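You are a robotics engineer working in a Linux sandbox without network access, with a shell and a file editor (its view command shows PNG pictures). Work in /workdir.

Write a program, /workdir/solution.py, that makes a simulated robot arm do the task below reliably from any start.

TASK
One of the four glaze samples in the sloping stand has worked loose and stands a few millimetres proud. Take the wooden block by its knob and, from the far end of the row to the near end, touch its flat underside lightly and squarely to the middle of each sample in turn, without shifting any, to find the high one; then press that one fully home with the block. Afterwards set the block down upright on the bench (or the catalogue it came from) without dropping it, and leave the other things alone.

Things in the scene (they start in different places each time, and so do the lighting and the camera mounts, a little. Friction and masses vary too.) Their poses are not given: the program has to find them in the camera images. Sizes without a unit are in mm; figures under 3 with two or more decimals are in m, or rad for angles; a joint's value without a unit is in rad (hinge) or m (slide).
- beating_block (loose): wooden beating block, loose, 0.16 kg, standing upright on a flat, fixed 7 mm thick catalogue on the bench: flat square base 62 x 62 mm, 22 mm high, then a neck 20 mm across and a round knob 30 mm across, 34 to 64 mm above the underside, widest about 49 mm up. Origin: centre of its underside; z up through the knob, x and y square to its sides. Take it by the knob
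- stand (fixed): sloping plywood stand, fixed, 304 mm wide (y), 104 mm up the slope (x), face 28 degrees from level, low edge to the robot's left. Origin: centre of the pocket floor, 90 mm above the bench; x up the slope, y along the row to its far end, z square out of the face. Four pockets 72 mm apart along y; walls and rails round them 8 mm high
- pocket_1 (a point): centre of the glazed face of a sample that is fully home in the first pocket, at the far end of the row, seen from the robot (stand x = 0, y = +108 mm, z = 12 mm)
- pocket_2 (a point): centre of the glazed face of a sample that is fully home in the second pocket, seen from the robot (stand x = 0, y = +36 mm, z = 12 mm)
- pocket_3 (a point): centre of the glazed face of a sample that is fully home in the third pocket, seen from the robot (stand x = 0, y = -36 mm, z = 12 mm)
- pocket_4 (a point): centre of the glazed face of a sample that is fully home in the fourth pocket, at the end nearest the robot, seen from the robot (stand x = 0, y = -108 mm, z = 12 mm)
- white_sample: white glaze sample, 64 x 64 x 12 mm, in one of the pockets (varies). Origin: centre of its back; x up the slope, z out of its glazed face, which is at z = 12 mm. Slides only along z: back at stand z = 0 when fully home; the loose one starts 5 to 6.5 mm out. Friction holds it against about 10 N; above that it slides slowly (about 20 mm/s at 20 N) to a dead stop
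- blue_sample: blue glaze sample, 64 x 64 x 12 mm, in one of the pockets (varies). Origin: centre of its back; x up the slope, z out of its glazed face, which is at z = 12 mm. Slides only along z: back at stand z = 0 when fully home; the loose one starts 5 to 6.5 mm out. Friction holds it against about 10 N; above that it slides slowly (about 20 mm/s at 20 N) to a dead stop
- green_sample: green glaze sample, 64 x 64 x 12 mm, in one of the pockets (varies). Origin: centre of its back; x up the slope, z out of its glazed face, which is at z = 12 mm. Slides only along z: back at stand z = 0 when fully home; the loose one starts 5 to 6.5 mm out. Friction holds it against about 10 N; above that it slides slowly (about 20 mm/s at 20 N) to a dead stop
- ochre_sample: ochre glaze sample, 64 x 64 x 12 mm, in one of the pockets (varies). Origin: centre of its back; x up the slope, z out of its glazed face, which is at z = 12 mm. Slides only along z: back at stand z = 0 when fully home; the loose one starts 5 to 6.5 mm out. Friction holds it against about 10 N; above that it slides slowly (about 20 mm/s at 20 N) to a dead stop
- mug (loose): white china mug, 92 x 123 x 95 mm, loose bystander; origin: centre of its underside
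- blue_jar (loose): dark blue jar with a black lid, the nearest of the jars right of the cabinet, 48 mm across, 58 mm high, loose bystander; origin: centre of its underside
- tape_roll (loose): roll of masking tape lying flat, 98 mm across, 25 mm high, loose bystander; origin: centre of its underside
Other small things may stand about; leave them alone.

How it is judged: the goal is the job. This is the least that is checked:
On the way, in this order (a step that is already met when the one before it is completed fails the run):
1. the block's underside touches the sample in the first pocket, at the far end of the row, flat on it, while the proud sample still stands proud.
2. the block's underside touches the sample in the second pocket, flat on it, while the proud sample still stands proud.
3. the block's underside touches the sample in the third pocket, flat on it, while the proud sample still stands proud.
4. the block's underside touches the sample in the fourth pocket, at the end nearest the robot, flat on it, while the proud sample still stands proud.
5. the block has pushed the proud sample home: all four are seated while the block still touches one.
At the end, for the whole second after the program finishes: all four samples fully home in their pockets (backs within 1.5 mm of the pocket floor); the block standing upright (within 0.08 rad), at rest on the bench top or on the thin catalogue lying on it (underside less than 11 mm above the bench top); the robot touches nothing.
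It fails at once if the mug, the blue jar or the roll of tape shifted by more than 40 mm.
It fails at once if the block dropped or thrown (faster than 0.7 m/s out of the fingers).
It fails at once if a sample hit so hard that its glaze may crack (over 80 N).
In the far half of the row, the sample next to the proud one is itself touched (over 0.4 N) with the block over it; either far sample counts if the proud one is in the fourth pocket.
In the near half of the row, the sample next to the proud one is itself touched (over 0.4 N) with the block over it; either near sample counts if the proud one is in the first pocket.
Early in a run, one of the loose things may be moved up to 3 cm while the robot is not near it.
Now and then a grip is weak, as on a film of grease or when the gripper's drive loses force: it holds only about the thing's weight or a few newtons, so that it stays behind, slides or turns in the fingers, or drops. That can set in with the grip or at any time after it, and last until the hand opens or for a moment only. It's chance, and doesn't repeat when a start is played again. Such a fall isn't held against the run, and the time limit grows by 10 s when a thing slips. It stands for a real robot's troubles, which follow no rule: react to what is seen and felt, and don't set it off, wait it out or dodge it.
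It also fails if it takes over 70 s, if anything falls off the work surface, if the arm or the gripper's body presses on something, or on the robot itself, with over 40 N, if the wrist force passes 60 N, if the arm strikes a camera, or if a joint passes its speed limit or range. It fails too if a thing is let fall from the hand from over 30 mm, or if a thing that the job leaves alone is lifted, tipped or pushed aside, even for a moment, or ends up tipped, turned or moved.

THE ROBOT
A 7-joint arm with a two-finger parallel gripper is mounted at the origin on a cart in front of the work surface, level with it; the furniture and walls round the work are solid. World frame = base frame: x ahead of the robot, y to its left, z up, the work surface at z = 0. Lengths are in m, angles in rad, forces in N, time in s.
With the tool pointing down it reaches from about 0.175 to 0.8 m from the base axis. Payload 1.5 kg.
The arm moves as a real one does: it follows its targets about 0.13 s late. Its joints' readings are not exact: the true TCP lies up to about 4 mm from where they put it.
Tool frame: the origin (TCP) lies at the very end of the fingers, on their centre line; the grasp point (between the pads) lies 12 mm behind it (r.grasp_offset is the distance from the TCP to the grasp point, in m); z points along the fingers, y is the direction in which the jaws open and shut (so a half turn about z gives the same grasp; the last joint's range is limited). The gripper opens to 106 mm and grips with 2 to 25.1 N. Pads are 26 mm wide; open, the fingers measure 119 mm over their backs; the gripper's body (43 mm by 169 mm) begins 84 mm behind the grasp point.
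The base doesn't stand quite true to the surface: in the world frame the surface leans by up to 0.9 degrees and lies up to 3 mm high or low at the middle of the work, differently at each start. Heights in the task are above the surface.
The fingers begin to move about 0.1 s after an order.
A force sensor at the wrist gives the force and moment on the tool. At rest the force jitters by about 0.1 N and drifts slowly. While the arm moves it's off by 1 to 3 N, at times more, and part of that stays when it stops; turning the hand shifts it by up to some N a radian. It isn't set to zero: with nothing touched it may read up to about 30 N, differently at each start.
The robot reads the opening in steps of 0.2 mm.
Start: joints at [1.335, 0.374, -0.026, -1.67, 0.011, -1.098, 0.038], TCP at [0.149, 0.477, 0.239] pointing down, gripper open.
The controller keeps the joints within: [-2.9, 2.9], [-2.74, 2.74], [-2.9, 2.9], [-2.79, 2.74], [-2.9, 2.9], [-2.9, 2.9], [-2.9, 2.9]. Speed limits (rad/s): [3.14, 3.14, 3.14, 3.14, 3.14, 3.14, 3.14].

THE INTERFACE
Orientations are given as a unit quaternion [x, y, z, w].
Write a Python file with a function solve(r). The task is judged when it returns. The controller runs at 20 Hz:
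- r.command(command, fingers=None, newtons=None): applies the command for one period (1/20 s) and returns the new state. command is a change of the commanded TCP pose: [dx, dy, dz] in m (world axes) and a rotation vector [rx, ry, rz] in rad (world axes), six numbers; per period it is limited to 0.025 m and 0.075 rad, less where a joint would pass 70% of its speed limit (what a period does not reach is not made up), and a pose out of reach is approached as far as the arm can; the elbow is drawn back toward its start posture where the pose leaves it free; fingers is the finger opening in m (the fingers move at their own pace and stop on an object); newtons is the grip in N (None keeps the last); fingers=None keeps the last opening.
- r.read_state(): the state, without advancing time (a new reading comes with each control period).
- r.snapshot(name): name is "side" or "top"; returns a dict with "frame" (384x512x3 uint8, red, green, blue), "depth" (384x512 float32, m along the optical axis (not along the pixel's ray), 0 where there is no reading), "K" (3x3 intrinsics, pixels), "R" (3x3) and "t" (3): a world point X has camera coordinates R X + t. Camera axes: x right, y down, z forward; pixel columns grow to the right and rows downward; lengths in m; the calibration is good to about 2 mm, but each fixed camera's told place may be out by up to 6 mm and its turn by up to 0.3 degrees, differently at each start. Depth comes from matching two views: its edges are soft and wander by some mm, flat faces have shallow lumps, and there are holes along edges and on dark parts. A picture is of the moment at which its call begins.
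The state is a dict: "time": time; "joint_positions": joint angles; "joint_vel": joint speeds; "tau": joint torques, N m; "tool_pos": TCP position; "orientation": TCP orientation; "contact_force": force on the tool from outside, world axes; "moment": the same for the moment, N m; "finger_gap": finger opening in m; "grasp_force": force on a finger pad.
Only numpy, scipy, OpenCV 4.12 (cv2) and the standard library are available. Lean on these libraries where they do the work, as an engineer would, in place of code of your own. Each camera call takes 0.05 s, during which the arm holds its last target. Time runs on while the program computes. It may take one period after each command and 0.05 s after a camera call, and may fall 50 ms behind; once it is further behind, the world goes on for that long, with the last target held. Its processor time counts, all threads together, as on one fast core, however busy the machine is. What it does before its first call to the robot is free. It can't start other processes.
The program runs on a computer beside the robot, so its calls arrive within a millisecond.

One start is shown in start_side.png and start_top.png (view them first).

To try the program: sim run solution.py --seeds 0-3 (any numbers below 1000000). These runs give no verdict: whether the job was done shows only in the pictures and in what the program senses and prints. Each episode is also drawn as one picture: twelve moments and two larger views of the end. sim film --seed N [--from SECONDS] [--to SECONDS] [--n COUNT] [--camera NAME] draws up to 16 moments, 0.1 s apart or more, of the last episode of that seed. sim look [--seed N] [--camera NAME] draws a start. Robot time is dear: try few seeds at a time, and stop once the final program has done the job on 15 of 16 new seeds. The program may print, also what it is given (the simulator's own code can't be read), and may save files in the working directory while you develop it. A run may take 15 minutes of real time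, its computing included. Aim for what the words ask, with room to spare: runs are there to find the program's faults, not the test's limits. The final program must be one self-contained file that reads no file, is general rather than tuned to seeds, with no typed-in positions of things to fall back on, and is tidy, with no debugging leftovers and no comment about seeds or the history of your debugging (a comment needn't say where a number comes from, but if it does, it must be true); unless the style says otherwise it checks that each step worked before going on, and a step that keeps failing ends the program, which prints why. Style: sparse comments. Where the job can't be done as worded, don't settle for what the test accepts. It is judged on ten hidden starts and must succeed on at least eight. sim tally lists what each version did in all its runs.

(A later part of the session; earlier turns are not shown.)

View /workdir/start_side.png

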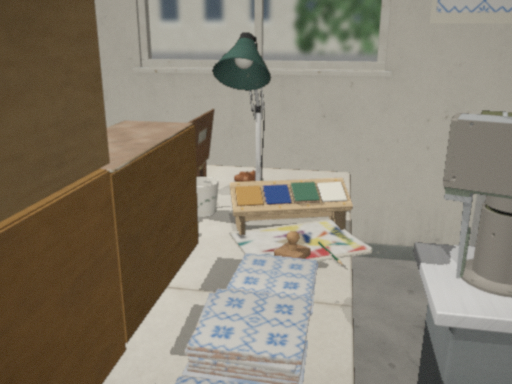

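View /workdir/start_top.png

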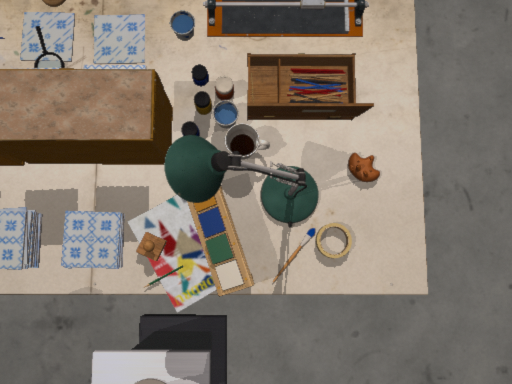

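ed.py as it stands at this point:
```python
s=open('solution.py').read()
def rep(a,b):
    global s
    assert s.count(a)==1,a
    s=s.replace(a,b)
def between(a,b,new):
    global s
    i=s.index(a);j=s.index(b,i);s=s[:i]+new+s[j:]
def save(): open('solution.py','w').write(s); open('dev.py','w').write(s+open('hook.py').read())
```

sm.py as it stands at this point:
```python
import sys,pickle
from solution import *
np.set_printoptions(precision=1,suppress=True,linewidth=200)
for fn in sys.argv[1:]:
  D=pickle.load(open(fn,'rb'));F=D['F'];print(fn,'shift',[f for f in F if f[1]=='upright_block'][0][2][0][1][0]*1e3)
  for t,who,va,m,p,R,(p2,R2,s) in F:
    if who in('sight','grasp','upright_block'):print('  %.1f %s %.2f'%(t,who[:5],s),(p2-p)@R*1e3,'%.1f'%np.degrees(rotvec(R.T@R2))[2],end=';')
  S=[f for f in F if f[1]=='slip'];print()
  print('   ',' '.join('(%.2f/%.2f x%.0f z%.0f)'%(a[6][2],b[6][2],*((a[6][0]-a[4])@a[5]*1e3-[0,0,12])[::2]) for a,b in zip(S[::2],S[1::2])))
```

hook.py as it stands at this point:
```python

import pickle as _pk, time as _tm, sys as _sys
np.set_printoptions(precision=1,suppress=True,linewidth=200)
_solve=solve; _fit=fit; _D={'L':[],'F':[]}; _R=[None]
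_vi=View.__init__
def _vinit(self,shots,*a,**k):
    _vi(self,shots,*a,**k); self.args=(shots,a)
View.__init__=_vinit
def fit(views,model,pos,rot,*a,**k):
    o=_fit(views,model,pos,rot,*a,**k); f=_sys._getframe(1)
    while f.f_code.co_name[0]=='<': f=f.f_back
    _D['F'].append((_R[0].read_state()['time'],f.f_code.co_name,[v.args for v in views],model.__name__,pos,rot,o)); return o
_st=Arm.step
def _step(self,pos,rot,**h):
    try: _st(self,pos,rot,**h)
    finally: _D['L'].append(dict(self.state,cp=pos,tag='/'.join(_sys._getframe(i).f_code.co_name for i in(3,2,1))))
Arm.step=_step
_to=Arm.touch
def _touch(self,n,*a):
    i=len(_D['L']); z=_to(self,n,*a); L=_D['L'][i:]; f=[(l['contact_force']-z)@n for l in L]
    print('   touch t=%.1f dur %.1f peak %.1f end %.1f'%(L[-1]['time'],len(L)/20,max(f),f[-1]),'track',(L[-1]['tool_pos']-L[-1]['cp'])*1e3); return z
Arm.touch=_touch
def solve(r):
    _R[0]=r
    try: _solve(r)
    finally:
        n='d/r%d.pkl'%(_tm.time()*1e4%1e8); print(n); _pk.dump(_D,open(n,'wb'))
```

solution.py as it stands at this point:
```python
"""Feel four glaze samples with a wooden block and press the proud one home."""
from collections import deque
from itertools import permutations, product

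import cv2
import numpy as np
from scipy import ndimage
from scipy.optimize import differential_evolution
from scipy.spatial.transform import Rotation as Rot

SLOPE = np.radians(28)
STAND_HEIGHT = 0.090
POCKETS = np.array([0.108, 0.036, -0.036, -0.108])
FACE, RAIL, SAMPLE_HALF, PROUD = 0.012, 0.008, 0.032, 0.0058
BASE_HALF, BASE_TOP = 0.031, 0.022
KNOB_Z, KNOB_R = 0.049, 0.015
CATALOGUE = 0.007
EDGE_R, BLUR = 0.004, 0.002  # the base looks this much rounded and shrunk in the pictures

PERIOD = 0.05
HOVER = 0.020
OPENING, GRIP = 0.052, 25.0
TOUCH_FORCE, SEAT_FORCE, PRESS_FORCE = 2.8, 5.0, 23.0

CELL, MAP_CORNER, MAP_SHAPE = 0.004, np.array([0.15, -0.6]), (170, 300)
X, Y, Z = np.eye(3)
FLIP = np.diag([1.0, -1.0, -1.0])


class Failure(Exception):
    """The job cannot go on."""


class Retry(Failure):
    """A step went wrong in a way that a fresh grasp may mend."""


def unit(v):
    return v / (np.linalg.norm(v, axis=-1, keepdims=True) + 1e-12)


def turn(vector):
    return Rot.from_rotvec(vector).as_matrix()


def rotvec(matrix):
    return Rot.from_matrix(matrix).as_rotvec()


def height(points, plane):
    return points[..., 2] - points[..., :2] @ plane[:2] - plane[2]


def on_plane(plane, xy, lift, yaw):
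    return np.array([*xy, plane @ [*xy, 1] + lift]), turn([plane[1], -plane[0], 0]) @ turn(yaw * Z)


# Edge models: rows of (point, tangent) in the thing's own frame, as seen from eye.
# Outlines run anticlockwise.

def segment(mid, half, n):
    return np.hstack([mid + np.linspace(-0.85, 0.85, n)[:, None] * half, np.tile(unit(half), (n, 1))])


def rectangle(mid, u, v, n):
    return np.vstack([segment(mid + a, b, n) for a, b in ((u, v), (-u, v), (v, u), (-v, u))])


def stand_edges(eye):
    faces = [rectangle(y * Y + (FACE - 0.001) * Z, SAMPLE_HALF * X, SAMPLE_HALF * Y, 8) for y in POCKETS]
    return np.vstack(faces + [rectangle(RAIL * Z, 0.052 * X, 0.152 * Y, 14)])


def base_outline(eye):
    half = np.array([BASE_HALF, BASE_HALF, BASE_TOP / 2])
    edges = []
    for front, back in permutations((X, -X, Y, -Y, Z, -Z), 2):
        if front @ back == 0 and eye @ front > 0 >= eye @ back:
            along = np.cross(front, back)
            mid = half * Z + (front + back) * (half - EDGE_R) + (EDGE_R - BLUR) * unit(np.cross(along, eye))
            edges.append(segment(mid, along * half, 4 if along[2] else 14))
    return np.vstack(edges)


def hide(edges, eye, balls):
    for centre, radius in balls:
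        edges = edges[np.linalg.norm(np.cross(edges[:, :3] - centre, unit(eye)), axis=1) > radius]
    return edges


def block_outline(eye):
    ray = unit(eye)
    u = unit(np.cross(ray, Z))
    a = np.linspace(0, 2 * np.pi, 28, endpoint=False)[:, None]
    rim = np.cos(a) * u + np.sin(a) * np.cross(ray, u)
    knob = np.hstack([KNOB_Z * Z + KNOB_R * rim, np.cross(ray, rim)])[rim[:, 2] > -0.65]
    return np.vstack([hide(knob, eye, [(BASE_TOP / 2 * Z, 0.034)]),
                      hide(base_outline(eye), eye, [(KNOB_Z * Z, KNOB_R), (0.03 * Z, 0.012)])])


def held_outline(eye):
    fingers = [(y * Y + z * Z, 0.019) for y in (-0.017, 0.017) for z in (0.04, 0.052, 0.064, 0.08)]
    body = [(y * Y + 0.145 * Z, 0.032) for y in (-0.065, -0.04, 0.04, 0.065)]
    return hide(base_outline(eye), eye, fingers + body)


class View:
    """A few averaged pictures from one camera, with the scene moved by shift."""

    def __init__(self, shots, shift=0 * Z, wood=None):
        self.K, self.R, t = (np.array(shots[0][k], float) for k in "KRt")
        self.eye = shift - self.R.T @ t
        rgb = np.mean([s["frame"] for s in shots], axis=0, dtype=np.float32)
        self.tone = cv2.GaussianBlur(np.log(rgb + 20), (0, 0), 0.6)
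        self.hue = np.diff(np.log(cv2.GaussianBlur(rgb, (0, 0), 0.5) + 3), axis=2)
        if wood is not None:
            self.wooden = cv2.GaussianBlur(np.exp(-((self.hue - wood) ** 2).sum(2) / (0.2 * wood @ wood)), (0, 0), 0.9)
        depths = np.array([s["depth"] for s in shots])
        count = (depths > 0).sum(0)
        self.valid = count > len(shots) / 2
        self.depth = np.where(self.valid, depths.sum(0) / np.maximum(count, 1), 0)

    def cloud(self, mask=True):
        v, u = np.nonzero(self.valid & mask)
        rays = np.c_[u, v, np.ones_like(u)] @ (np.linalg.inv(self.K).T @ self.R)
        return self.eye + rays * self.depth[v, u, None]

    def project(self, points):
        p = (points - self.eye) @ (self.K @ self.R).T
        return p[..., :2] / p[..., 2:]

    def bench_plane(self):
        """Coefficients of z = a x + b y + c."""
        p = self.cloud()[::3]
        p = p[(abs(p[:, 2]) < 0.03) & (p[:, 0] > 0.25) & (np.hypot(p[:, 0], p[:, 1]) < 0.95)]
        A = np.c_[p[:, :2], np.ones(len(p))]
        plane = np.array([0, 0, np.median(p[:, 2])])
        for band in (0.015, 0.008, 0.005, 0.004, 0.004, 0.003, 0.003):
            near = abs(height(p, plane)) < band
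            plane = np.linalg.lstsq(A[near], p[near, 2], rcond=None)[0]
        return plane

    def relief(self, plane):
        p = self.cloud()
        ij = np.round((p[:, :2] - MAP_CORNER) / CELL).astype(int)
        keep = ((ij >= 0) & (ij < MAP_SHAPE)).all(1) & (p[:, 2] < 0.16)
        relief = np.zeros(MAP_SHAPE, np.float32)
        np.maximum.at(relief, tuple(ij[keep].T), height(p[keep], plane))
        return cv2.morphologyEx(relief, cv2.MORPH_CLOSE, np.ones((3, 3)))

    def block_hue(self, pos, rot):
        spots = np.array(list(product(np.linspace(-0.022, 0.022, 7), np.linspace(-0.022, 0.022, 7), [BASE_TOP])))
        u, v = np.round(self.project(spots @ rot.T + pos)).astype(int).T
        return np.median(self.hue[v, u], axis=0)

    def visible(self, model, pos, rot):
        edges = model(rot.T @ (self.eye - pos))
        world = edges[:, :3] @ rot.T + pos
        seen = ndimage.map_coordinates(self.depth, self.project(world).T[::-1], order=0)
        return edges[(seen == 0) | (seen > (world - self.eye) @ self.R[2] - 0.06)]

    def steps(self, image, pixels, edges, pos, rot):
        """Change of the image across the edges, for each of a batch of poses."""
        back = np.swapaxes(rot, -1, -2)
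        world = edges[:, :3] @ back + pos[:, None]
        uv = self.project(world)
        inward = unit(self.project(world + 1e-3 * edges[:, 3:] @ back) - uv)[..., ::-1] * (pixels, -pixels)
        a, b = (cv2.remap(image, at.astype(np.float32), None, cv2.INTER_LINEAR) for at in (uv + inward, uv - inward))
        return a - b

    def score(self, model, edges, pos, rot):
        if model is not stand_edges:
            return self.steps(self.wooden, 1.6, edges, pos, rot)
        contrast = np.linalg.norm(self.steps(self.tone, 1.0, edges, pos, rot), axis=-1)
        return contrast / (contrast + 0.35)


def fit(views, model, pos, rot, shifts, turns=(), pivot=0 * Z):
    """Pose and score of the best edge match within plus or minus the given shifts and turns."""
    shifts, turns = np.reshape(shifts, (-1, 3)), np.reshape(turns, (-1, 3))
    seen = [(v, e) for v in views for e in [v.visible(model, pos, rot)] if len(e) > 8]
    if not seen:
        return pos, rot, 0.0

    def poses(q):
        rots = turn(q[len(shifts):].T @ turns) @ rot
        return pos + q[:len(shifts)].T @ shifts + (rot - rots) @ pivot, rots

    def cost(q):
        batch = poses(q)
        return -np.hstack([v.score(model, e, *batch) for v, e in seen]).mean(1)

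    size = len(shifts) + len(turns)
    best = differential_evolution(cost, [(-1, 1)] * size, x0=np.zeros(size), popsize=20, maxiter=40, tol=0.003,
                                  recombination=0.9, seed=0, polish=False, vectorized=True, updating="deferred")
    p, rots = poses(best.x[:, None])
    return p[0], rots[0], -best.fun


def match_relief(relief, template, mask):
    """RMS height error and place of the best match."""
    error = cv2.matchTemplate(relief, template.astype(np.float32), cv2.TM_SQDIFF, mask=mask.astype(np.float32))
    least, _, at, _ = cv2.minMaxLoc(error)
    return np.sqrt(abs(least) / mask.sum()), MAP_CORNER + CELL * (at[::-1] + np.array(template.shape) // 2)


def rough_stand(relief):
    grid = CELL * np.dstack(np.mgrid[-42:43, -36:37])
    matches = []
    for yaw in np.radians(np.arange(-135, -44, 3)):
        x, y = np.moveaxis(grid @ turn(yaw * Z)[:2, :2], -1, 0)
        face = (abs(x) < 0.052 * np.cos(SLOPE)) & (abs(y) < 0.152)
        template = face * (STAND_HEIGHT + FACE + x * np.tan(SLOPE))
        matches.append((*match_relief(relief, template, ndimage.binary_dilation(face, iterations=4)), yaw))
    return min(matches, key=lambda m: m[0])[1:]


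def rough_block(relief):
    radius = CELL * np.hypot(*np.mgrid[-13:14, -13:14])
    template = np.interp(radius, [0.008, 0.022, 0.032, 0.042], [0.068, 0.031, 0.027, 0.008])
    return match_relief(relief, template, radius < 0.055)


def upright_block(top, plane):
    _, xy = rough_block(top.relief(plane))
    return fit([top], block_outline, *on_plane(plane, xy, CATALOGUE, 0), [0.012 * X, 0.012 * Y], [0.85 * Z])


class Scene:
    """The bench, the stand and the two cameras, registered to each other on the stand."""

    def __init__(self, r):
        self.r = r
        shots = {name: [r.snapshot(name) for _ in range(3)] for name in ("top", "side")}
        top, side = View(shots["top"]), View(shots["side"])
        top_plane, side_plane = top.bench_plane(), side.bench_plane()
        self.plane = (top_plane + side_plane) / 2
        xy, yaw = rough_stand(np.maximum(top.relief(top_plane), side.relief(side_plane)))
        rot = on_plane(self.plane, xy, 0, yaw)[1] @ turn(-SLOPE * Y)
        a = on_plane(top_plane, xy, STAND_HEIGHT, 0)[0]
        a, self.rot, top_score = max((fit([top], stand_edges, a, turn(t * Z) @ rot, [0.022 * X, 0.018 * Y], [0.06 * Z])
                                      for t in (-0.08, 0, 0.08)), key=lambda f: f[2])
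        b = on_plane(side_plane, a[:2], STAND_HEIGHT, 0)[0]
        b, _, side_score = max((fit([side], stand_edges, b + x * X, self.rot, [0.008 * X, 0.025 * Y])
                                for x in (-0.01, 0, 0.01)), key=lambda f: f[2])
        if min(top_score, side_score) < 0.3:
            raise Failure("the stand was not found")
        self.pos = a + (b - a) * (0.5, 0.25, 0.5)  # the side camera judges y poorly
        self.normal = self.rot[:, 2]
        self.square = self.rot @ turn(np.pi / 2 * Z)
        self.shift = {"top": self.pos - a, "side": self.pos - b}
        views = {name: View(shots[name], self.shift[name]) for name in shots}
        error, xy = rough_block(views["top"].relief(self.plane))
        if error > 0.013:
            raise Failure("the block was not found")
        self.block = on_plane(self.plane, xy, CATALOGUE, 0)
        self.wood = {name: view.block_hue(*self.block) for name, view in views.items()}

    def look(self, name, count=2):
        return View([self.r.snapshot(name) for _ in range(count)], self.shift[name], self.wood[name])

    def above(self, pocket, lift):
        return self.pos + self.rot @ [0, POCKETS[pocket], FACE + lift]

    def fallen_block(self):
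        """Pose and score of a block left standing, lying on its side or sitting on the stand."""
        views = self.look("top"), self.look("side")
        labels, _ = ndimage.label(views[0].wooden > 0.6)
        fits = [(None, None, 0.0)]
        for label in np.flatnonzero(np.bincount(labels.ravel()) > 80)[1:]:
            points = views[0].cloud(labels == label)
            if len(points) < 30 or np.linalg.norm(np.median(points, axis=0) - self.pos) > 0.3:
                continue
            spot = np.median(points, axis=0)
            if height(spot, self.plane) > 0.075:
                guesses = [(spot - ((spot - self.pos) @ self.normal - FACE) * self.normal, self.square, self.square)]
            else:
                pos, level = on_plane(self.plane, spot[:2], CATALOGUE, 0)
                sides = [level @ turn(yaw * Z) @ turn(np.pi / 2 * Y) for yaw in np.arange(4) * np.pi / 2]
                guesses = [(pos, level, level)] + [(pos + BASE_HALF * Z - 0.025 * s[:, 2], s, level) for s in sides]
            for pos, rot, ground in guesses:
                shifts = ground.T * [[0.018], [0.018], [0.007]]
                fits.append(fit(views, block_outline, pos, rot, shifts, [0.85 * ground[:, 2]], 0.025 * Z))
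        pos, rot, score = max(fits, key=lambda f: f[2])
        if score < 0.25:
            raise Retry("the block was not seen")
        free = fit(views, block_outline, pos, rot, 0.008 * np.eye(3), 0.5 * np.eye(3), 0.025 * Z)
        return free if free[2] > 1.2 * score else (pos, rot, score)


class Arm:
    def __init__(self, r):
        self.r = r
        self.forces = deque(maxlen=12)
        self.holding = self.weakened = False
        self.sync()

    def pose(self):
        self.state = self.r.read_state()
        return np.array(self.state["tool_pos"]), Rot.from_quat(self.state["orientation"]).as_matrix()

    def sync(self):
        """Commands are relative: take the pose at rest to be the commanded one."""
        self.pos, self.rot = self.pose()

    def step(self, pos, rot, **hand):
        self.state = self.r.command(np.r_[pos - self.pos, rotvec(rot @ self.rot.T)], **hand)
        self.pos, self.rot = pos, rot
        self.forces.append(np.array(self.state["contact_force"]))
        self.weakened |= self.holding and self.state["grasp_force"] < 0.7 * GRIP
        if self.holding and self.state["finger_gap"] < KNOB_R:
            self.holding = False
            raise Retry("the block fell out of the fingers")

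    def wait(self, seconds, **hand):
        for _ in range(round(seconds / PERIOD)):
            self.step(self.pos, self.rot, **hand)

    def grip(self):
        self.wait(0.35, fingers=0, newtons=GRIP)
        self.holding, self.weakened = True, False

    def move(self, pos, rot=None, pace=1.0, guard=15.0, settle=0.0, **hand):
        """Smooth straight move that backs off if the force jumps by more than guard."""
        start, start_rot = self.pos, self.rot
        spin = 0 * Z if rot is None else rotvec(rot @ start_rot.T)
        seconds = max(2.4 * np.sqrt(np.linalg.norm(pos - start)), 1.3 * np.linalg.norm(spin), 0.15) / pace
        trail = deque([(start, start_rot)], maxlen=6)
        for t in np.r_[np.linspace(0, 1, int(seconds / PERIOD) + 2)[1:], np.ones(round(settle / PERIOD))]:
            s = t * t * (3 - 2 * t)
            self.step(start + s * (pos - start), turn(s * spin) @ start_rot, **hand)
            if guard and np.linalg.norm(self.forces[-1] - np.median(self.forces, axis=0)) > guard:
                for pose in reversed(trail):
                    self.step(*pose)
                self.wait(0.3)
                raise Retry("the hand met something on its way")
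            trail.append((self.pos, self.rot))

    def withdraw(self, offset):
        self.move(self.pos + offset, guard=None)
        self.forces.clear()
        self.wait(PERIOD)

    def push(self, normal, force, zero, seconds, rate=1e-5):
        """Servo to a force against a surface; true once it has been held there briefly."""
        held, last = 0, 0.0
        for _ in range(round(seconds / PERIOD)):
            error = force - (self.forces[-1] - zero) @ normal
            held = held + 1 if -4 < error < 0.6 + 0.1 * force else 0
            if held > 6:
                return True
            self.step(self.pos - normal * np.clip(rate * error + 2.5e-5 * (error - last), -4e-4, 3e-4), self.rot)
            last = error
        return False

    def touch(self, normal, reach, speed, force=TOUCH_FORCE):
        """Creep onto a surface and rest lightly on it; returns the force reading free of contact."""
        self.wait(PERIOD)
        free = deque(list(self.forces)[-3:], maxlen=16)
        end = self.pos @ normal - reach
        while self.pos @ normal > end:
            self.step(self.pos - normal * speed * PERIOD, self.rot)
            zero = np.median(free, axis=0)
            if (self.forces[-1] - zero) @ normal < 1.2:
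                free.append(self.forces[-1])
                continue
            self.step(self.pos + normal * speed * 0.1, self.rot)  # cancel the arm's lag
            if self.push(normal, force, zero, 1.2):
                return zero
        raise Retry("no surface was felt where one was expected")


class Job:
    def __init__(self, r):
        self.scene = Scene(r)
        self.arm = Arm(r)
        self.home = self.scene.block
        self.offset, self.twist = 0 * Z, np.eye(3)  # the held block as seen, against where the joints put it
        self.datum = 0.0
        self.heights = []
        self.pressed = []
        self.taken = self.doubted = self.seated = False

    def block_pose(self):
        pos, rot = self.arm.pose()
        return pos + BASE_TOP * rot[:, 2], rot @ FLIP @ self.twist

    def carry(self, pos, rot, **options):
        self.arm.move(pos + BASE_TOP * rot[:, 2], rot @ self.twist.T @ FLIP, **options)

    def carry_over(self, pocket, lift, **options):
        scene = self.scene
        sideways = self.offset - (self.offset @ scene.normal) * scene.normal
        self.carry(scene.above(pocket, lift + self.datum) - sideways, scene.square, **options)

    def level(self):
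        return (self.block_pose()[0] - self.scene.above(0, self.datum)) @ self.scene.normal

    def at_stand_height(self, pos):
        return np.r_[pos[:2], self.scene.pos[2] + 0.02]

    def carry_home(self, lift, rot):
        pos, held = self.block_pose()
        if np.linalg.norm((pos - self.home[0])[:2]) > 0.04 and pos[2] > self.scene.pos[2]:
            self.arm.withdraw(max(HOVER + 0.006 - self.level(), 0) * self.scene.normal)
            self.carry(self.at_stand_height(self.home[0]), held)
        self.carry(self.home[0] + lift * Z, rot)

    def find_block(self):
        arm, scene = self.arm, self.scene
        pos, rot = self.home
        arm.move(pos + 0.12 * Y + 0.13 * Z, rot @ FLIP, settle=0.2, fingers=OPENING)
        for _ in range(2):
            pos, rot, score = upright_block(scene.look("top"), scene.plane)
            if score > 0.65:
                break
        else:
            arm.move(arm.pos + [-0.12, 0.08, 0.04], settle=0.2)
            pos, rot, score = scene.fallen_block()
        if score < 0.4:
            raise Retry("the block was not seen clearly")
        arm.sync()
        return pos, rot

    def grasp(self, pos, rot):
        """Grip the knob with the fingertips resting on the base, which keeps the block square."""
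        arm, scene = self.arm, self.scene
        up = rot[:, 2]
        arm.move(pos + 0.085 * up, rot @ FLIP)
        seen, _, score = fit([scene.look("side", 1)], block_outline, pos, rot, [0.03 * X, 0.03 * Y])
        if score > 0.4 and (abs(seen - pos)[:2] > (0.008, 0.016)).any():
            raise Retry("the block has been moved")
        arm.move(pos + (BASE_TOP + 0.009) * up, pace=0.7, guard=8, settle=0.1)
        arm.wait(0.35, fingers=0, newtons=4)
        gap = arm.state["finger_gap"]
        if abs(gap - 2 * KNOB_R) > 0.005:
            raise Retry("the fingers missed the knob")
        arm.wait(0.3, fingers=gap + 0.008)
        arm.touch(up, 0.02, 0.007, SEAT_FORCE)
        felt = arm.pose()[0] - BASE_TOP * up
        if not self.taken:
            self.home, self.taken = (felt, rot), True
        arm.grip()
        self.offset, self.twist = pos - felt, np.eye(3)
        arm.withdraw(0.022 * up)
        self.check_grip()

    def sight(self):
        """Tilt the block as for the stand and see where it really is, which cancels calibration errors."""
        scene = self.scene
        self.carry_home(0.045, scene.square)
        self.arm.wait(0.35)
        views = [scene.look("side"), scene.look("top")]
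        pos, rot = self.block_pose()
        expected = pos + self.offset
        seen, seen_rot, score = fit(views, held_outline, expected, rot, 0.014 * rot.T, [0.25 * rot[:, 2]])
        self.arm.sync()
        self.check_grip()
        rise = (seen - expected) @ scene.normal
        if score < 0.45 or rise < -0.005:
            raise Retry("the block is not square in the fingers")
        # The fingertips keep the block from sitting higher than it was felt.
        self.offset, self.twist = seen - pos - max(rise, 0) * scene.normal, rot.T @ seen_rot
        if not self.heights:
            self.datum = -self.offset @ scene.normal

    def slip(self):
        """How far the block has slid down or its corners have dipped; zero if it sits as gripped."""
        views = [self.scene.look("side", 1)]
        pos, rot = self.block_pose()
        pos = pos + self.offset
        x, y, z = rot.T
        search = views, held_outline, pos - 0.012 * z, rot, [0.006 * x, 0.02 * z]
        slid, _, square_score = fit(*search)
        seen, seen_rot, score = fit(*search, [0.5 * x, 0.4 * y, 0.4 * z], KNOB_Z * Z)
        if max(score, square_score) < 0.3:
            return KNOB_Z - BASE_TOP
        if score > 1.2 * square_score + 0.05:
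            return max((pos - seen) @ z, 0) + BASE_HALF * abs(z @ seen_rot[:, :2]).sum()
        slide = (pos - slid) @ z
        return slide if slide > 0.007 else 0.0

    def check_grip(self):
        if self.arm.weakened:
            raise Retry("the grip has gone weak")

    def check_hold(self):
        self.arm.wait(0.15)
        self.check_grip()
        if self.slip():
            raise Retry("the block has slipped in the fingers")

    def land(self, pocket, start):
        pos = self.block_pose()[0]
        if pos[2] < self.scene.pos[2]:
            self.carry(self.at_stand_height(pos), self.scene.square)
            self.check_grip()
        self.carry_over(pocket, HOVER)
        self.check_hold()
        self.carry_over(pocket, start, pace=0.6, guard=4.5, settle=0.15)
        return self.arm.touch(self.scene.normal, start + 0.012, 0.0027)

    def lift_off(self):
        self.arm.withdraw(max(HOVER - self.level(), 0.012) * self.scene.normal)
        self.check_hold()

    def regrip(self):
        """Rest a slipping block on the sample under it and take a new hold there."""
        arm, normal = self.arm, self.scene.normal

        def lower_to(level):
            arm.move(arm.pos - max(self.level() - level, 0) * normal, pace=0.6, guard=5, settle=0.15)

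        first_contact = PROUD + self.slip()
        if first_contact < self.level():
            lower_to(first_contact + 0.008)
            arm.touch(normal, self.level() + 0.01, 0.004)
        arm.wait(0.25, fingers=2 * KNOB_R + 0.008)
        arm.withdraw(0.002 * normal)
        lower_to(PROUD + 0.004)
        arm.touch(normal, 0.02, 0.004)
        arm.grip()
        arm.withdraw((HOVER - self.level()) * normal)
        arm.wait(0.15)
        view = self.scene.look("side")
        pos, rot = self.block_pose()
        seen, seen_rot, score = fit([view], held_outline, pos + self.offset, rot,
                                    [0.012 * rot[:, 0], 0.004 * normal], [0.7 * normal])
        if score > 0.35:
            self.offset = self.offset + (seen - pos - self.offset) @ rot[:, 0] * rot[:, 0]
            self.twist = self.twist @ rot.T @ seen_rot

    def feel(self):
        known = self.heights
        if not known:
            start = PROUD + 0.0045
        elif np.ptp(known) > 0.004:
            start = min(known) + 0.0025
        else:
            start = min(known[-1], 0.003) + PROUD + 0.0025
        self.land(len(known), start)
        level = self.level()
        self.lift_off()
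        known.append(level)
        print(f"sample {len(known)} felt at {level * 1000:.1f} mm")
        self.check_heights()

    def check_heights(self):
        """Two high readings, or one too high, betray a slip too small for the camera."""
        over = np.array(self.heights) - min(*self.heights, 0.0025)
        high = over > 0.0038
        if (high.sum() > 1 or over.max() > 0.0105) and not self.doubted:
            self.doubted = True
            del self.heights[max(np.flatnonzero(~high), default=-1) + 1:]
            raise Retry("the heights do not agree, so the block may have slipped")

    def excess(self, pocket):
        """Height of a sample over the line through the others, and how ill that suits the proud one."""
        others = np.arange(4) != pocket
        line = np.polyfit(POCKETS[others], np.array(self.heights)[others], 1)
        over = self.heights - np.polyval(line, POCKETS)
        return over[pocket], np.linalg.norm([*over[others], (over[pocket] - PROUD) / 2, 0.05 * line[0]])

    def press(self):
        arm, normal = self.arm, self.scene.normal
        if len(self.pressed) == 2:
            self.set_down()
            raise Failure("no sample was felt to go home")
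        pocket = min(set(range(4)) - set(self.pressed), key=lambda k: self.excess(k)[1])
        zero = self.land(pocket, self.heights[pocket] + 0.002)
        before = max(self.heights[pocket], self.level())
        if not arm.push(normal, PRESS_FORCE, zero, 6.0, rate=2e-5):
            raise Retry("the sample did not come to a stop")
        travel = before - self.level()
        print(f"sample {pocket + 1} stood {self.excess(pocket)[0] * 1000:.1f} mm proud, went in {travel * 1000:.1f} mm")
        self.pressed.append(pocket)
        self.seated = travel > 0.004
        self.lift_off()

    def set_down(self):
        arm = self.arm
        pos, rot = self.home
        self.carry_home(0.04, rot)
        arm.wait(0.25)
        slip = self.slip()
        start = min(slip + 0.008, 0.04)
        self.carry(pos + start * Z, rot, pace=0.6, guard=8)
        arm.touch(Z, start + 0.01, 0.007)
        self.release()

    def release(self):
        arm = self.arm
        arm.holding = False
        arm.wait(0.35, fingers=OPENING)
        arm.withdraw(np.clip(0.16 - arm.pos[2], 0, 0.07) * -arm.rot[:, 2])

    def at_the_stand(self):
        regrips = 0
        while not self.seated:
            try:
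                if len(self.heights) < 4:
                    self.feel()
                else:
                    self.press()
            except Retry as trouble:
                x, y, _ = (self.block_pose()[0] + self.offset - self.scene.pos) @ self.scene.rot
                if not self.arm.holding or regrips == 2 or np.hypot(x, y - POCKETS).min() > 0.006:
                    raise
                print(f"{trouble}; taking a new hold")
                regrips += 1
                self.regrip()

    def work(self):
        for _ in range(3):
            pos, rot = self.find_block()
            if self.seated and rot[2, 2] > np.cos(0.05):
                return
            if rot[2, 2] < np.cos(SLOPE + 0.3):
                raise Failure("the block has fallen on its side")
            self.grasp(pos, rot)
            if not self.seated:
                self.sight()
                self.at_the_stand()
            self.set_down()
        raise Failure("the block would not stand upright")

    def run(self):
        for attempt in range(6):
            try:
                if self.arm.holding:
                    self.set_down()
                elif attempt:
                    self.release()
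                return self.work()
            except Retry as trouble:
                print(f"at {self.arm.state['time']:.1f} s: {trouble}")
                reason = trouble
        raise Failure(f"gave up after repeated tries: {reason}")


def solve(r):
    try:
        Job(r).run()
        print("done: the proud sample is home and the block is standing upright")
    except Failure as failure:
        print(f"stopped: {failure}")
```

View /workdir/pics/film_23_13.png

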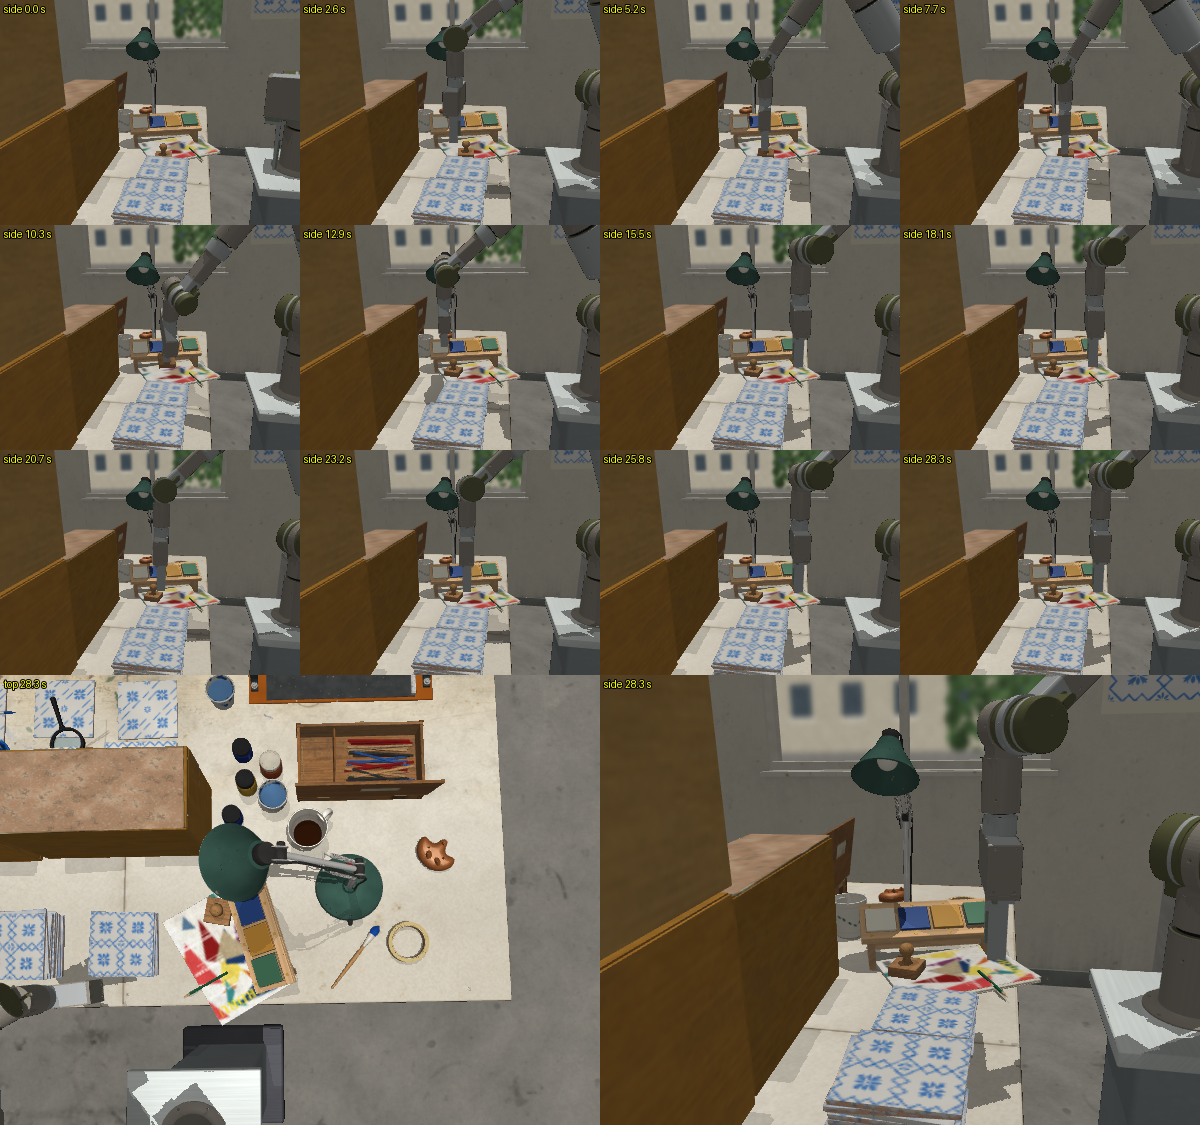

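```bash
cd /workdir; rm d/r82962536.pkl; mv d/r* old; python3 - <<'E'
from ed import *
rep("from scipy.spatial.transform","from scipy.spatial import cKDTree\nfrom scipy.spatial.transform")
between("        labels, _ = ndimage.label","        free = fit(",'''        points = views[0].cloud(views[0].wooden > 0.7)
        x, y, z = ((points - self.pos) @ self.rot).T
        of_stand = (abs(x - 0.01) < 0.072) & (abs(y) < 0.165) & (z < 0.026)
        points = points[~of_stand & (np.hypot(x, y) < 0.28) & (abs(height(points, self.plane) - 0.095) < 0.08)]
        if len(points) < 40:
            raise Retry("the block was not seen")
        spot = np.median(points[max(cKDTree(points).query_ball_point(points[::5], 0.045), key=len)], axis=0)
        if height(spot, self.plane) > 0.075:
            guesses = [(spot - ((spot - self.pos) @ self.normal - FACE) * self.normal, self.square, self.square)]
        else:
            pos, level = on_plane(self.plane, spot[:2], CATALOGUE, 0)
            sides = [level @ turn(yaw * Z) @ turn(np.pi / 2 * Y) for yaw in np.arange(4) * np.pi / 2]
            guesses = [(pos, level, level)] + [(pos + BASE_HALF * Z - 0.025 * s[:, 2], s, level) for s in sides]
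        pos, rot, score = max((fit(views, block_outline, pos, rot, ground.T * [[0.018], [0.018], [0.007]],
                                   [0.85 * ground[:, 2]], 0.025 * Z) for pos, rot, ground in guesses),
                              key=lambda f: f[2])
''')
rep('''    def sight(self):''','''    def fetch(self, pos, rot):
        """Bring a fallen block back to its place, with the hand leaning away from the stand and the lamp."""
        arm, normal = self.arm, self.scene.normal
        hold = pos + KNOB_Z * rot[:, 2] - 0.009 * normal
        arm.move(hold + 0.06 * normal, self.scene.square @ FLIP, fingers=0.046)
        arm.move(hold, pace=0.5, guard=8, settle=0.2)
        arm.grip()
        arm.withdraw(0.02 * Z)
        upright = turn(np.cross(rot[:, 2], self.home[1][:, 2]))
        arm.move(self.home[0] + upright @ (hold - pos) + 0.016 * Z, upright @ arm.rot, settle=0.25)
        arm.touch(Z, 0.03, 0.009)
        self.release()

    def sight(self):''')
between("            if self.seated and rot","            self.grasp(pos, rot)",'''            astray = self.taken and np.linalg.norm(pos - self.home[0]) > 0.04
            if self.seated and not astray and rot[2, 2] > np.cos(0.05):
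                return
            if rot[2, 2] < np.cos(SLOPE + 0.3):
                raise Failure("the block has fallen on its side")
            if astray and pos[2] < 0.04:
                self.fetch(pos, rot)
                continue
''')
rep("        for _ in range(3):\n            pos, rot = self.find_block()","        for _ in range(4):\n            pos, rot = self.find_block()")
rep('''            arm.touch(normal, self.level() + 0.01, 0.004)
''','''            arm.touch(normal, self.level() + 0.01, 0.004)
''')
s=open('hook.py').read().replace("_pk.dump(_D,open(n,'wb'))","_D['F']=_D['F'][:90]; _pk.dump(_D,open(n,'wb'))").replace("self.args=(shots,a)","self.args=([dict(shots[0],depth=shots[0]['depth'].astype('f2'))],a)");open('hook.py','w').write(s)
save()
E
cat > cl.py <<'E'
import pickle,glob,sys
from solution import *
for fn in sys.argv[1:]:
    D=pickle.load(open(fn,'rb'));F=D['F'];P=[]
    for f in(F[0],F[3]):
        v=View(f[2][0][0]);P.append(v.cloud(ndimage.binary_erosion(v.valid)))
    P=np.vstack(P);P=P[(P[:,2]>.15)&(P[:,0]>.45)&(P[:,0]<.75)&(P[:,1]>-.3)&(P[:,1]<.4)]
    P=P[np.array([len(x) for x in cKDTree(P).query_ball_point(P,.008)])>8];o=[]
    for l in D['L'][::2]:
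        q=(P-l['tool_pos'])@Rot.from_quat(l['orientation']).as_matrix()
        o.append((np.linalg.norm(np.maximum(abs(q-[0,0,-.14])-[.024,.085,.045],0),axis=1).min(),np.hypot(np.maximum(np.hypot(q[:,0],q[:,1])-.05,0),np.maximum(abs(q[:,2]+.28)-.1,0)).min()))
    o=np.array(o);print(fn,np.round(o.min(0)*1e3),[round(D['L'][2*i]['time'],1) for i in o.argmin(0)])
E
python3 cl.py old/r7[34]* old/r8* old/r4*
(cat dev.py; echo "T0,WHERE,DELAY,N=8,'land',20,10"; cat inj.py) > inj4.py; sim run inj4.py --seeds 13
```

```text
old/r73961159.pkl [91. 69.] [11.5, 38.2]
old/r73983074.pkl [57. 52.] [35.0, 18.1]
old/r74002863.pkl [71. 80.] [11.3, 4.2]
old/r74008759.pkl [72. 76.] [19.1, 17.9]
old/r74521187.pkl [71. 54.] [11.8, 18.3]
old/r74604049.pkl [67. 73.] [20.8, 19.1]
old/r81816898.pkl [67. 84.] [41.2, 23.9]
old/r82473028.pkl [61. 55.] [28.2, 28.1]
old/r47520327.pkl [58. 46.] [19.8, 19.5]
old/r47548454.pkl [59. 69.] [16.2, 13.5]
old/r47590962.pkl [92. 86.] [17.5, 16.2]
seed 13: ran (66.01 s, 0.41 s of it while the program computed)
  peaks (forces smoothed over 0.04 s; joint_speed as a share of its limit): {'wrist_N': 23.0, 'joint_speed': 0.43}
  printed:
       touch t=7.8 dur 2.5 peak 7.8 end 7.8 track [ 0.3 -0.6  0.3]
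    INJECT 10.8583
    at 11.6 s: the block fell out of the fingers
       touch t=19.8 dur 1.7 peak 4.3 end 4.0 track [ 0.2 -0.3  0.1]
       touch t=26.9 dur 2.6 peak 6.4 end 6.4 track [0.7 0.5 0.4]
       touch t=36.0 dur 4.5 peak 2.6 end 2.6 track [-0.  -0.   0.2]
    sample 1 felt at -0.4 mm
       touch t=41.8 dur 3.8 peak 2.9 end 2.9 track [-0.1 -0.1  0.2]
    sample 2 felt at -0.9 mm
       touch t=47.6 dur 3.8 peak 2.8 end 2.8 track [-0.1 -0.1  0.1]
    sample 3 felt at -1.4 mm
       touch t=51.4 dur 1.6 peak 3.5 end 3.0 track [-0.3 -0.2  0. ]
    sample 4 felt at 3.9 mm
       touch t=54.8 dur 1.8 peak 2.8 end 2.3 track [-0.3 -0.2 -0. ]
    sample 4 stood 5.8 mm proud, went in 6.2 mm
       touch t=62.5 dur 1.9 peak 7.1 end 4.7 track [-0.2 -0.3 -0.3]
    done: the proud sample is home and the block is standing upright
    d/r85123326.pkl
seed 13 drawn, picture: /workdir/pics/film_24_13.png
1 run
```

```bash
cd /workdir; mv d/r* old; python3 - <<'E'
from ed import *
between("        arm.move(pos + 0.085 * up","            raise Retry(\"the block has been moved",'''
        def side_view():
            return fit([scene.look("side", 1)], block_outline, pos, rot, [0.03 * X, 0.03 * Y])

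        before = side_view()[0]
        arm.move(pos + 0.085 * up, rot @ FLIP)
        seen, _, score = side_view()
        moved = (abs(seen - before)[:2] > (0.005, 0.009)) | (abs(seen - pos)[:2] > (0.01, 0.02))
        if score > 0.35 and moved.any():
''')
rep("0.052, 25.0","0.056, 25.0")
save()
E
cat dev.py > dev2.py; cat >> dev2.py <<'E'

_land=Job.land
def _l(self,p,s):
    z=_land(self,p,s); c=self.scene.above(p,.01); row=[]
    for n in('side','top'):
        sh=_R[0].snapshot(n);u=np.round(View([sh],self.scene.shift[n]).project(c)).astype(int)-28
        row.append(cv2.resize(sh['frame'][u[1]:u[1]+56,u[0]:u[0]+56,::-1],None,fx=5,fy=5,interpolation=cv2.INTER_CUBIC))
    _D.setdefault('P',[]).append(np.vstack(row)); return z
Job.land=_l
E
sim run dev2.py --seeds 14-16 | grep -v 'touch t'; python3 sm.py d/r*; python3 -c "
import pickle,glob,cv2,numpy as np
cv2.imwrite('a.png',np.vstack([np.hstack(pickle.load(open(f,'rb'))['P'][:5]) for f in sorted(glob.glob('d/r*'))]))"
```

View /workdir/a.png

```text
seed 14: ran (44.83 s, 0.43 s of it while the program computed)
  peaks (forces smoothed over 0.04 s; joint_speed as a share of its limit): {'wrist_N': 22.92, 'joint_speed': 0.52}
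  printed:
    at 3.6 s: the block has been moved
    sample 1 felt at -2.7 mm
    sample 2 felt at 3.4 mm
    sample 3 felt at -1.8 mm
    sample 4 felt at -1.3 mm
    sample 2 stood 5.6 mm proud, went in 5.9 mm
    done: the proud sample is home and the block is standing upright
    d/r85918566.pkl
seed 15: ran (41.95 s, 0.35 s of it while the program computed)
  peaks (forces smoothed over 0.04 s; joint_speed as a share of its limit): {'wrist_N': 22.81, 'joint_speed': 0.39}
  printed:
    sample 1 felt at -1.7 mm
    sample 2 felt at 5.2 mm
    sample 3 felt at -0.7 mm
    sample 4 felt at -0.2 mm
    sample 2 stood 6.4 mm proud, went in 6.7 mm
    done: the proud sample is home and the block is standing upright
    d/r86108442.pkl
seed 16: ran (41.51 s, 0.31 s of it while the program computed)
  peaks (forces smoothed over 0.04 s; joint_speed as a share of its limit): {'wrist_N': 22.64, 'joint_speed': 0.37}
  printed:
    sample 1 felt at -0.1 mm
    sample 2 felt at 6.0 mm
    sample 3 felt at 0.9 mm
    sample 4 felt at 1.5 mm
    sample 2 stood 5.6 mm proud, went in 5.9 mm
    done: the proud sample is home and the block is standing upright
    d/r85970126.pkl
seed 14 drawn, picture: /workdir/pics/film_27_14.png
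seed 15 drawn, picture: /workdir/pics/film_27_15.png
seed 16 drawn, picture: /workdir/pics/film_27_16.png
3 run
d/r85918566.pkl shift [3.9 0.5 2.2]
  2.7 uprig 0.81 [ 1.9 -3.6 -0. ] 20.9;  5.9 uprig 0.81 [-4.7 -1.1  0. ] 21.6;  12.4 sight 0.72 [-0.1  4.   4.5] -0.4;  43.5 uprig 0.81 [ 0.3 -4.  -0. ] 20.5;
    (0.56/0.57 x-2 z0) (0.56/0.56 x-2 z-0) (0.74/0.75 x-1 z2) (0.74/0.75 x-1 z1) (0.73/0.73 x-1 z2) (0.74/0.74 x-0 z2) (0.70/0.70 x-0 z2) (0.70/0.70 x0 z2) (0.74/0.75 x-0 z2) (0.73/0.74 x-0 z1) (0.69/0.70 x-2 z4)
d/r85970126.pkl shift [2.7 2.9 4.5]
  2.6 uprig 0.78 [ 0.4 -0.1 -0. ] -3.8;  9.2 sight 0.75 [-1.6 -3.6  0.5] -1.7;  40.2 uprig 0.78 [-0.3  1.6  0. ] -3.7;
    (0.69/0.71 x-4 z0) (0.70/0.73 x-3 z-0) (0.75/0.75 x-2 z-2) (0.74/0.74 x-2 z-2) (0.66/0.66 x-2 z-1) (0.66/0.66 x-2 z-1) (0.62/0.63 x-1 z-2) (0.61/0.63 x-0 z-2) (0.75/0.76 x-1 z-2) (0.74/0.74 x-2 z-3) (0.67/0.70 x-0 z0)
d/r86108442.pkl shift [-1.  -0.2  0.5]
  2.6 uprig 0.81 [-2.4 -1.   0. ] 5.2;  9.1 sight 0.76 [0.8 3.7 2.3] -0.4;  40.6 uprig 0.82 [-0.9  3.4 -0. ] 4.3;
    (0.72/0.72 x-2 z2) (0.73/0.73 x-1 z2) (0.57/0.58 x-1 z1) (0.56/0.58 x-0 z1) (0.60/0.60 x-1 z1) (0.59/0.60 x-0 z1) (0.72/0.72 x-1 z2) (0.72/0.73 x-0 z2) (0.56/0.58 x0 z1) (0.55/0.56 x-0 z0) (0.71/0.71 x-1 z1)
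```

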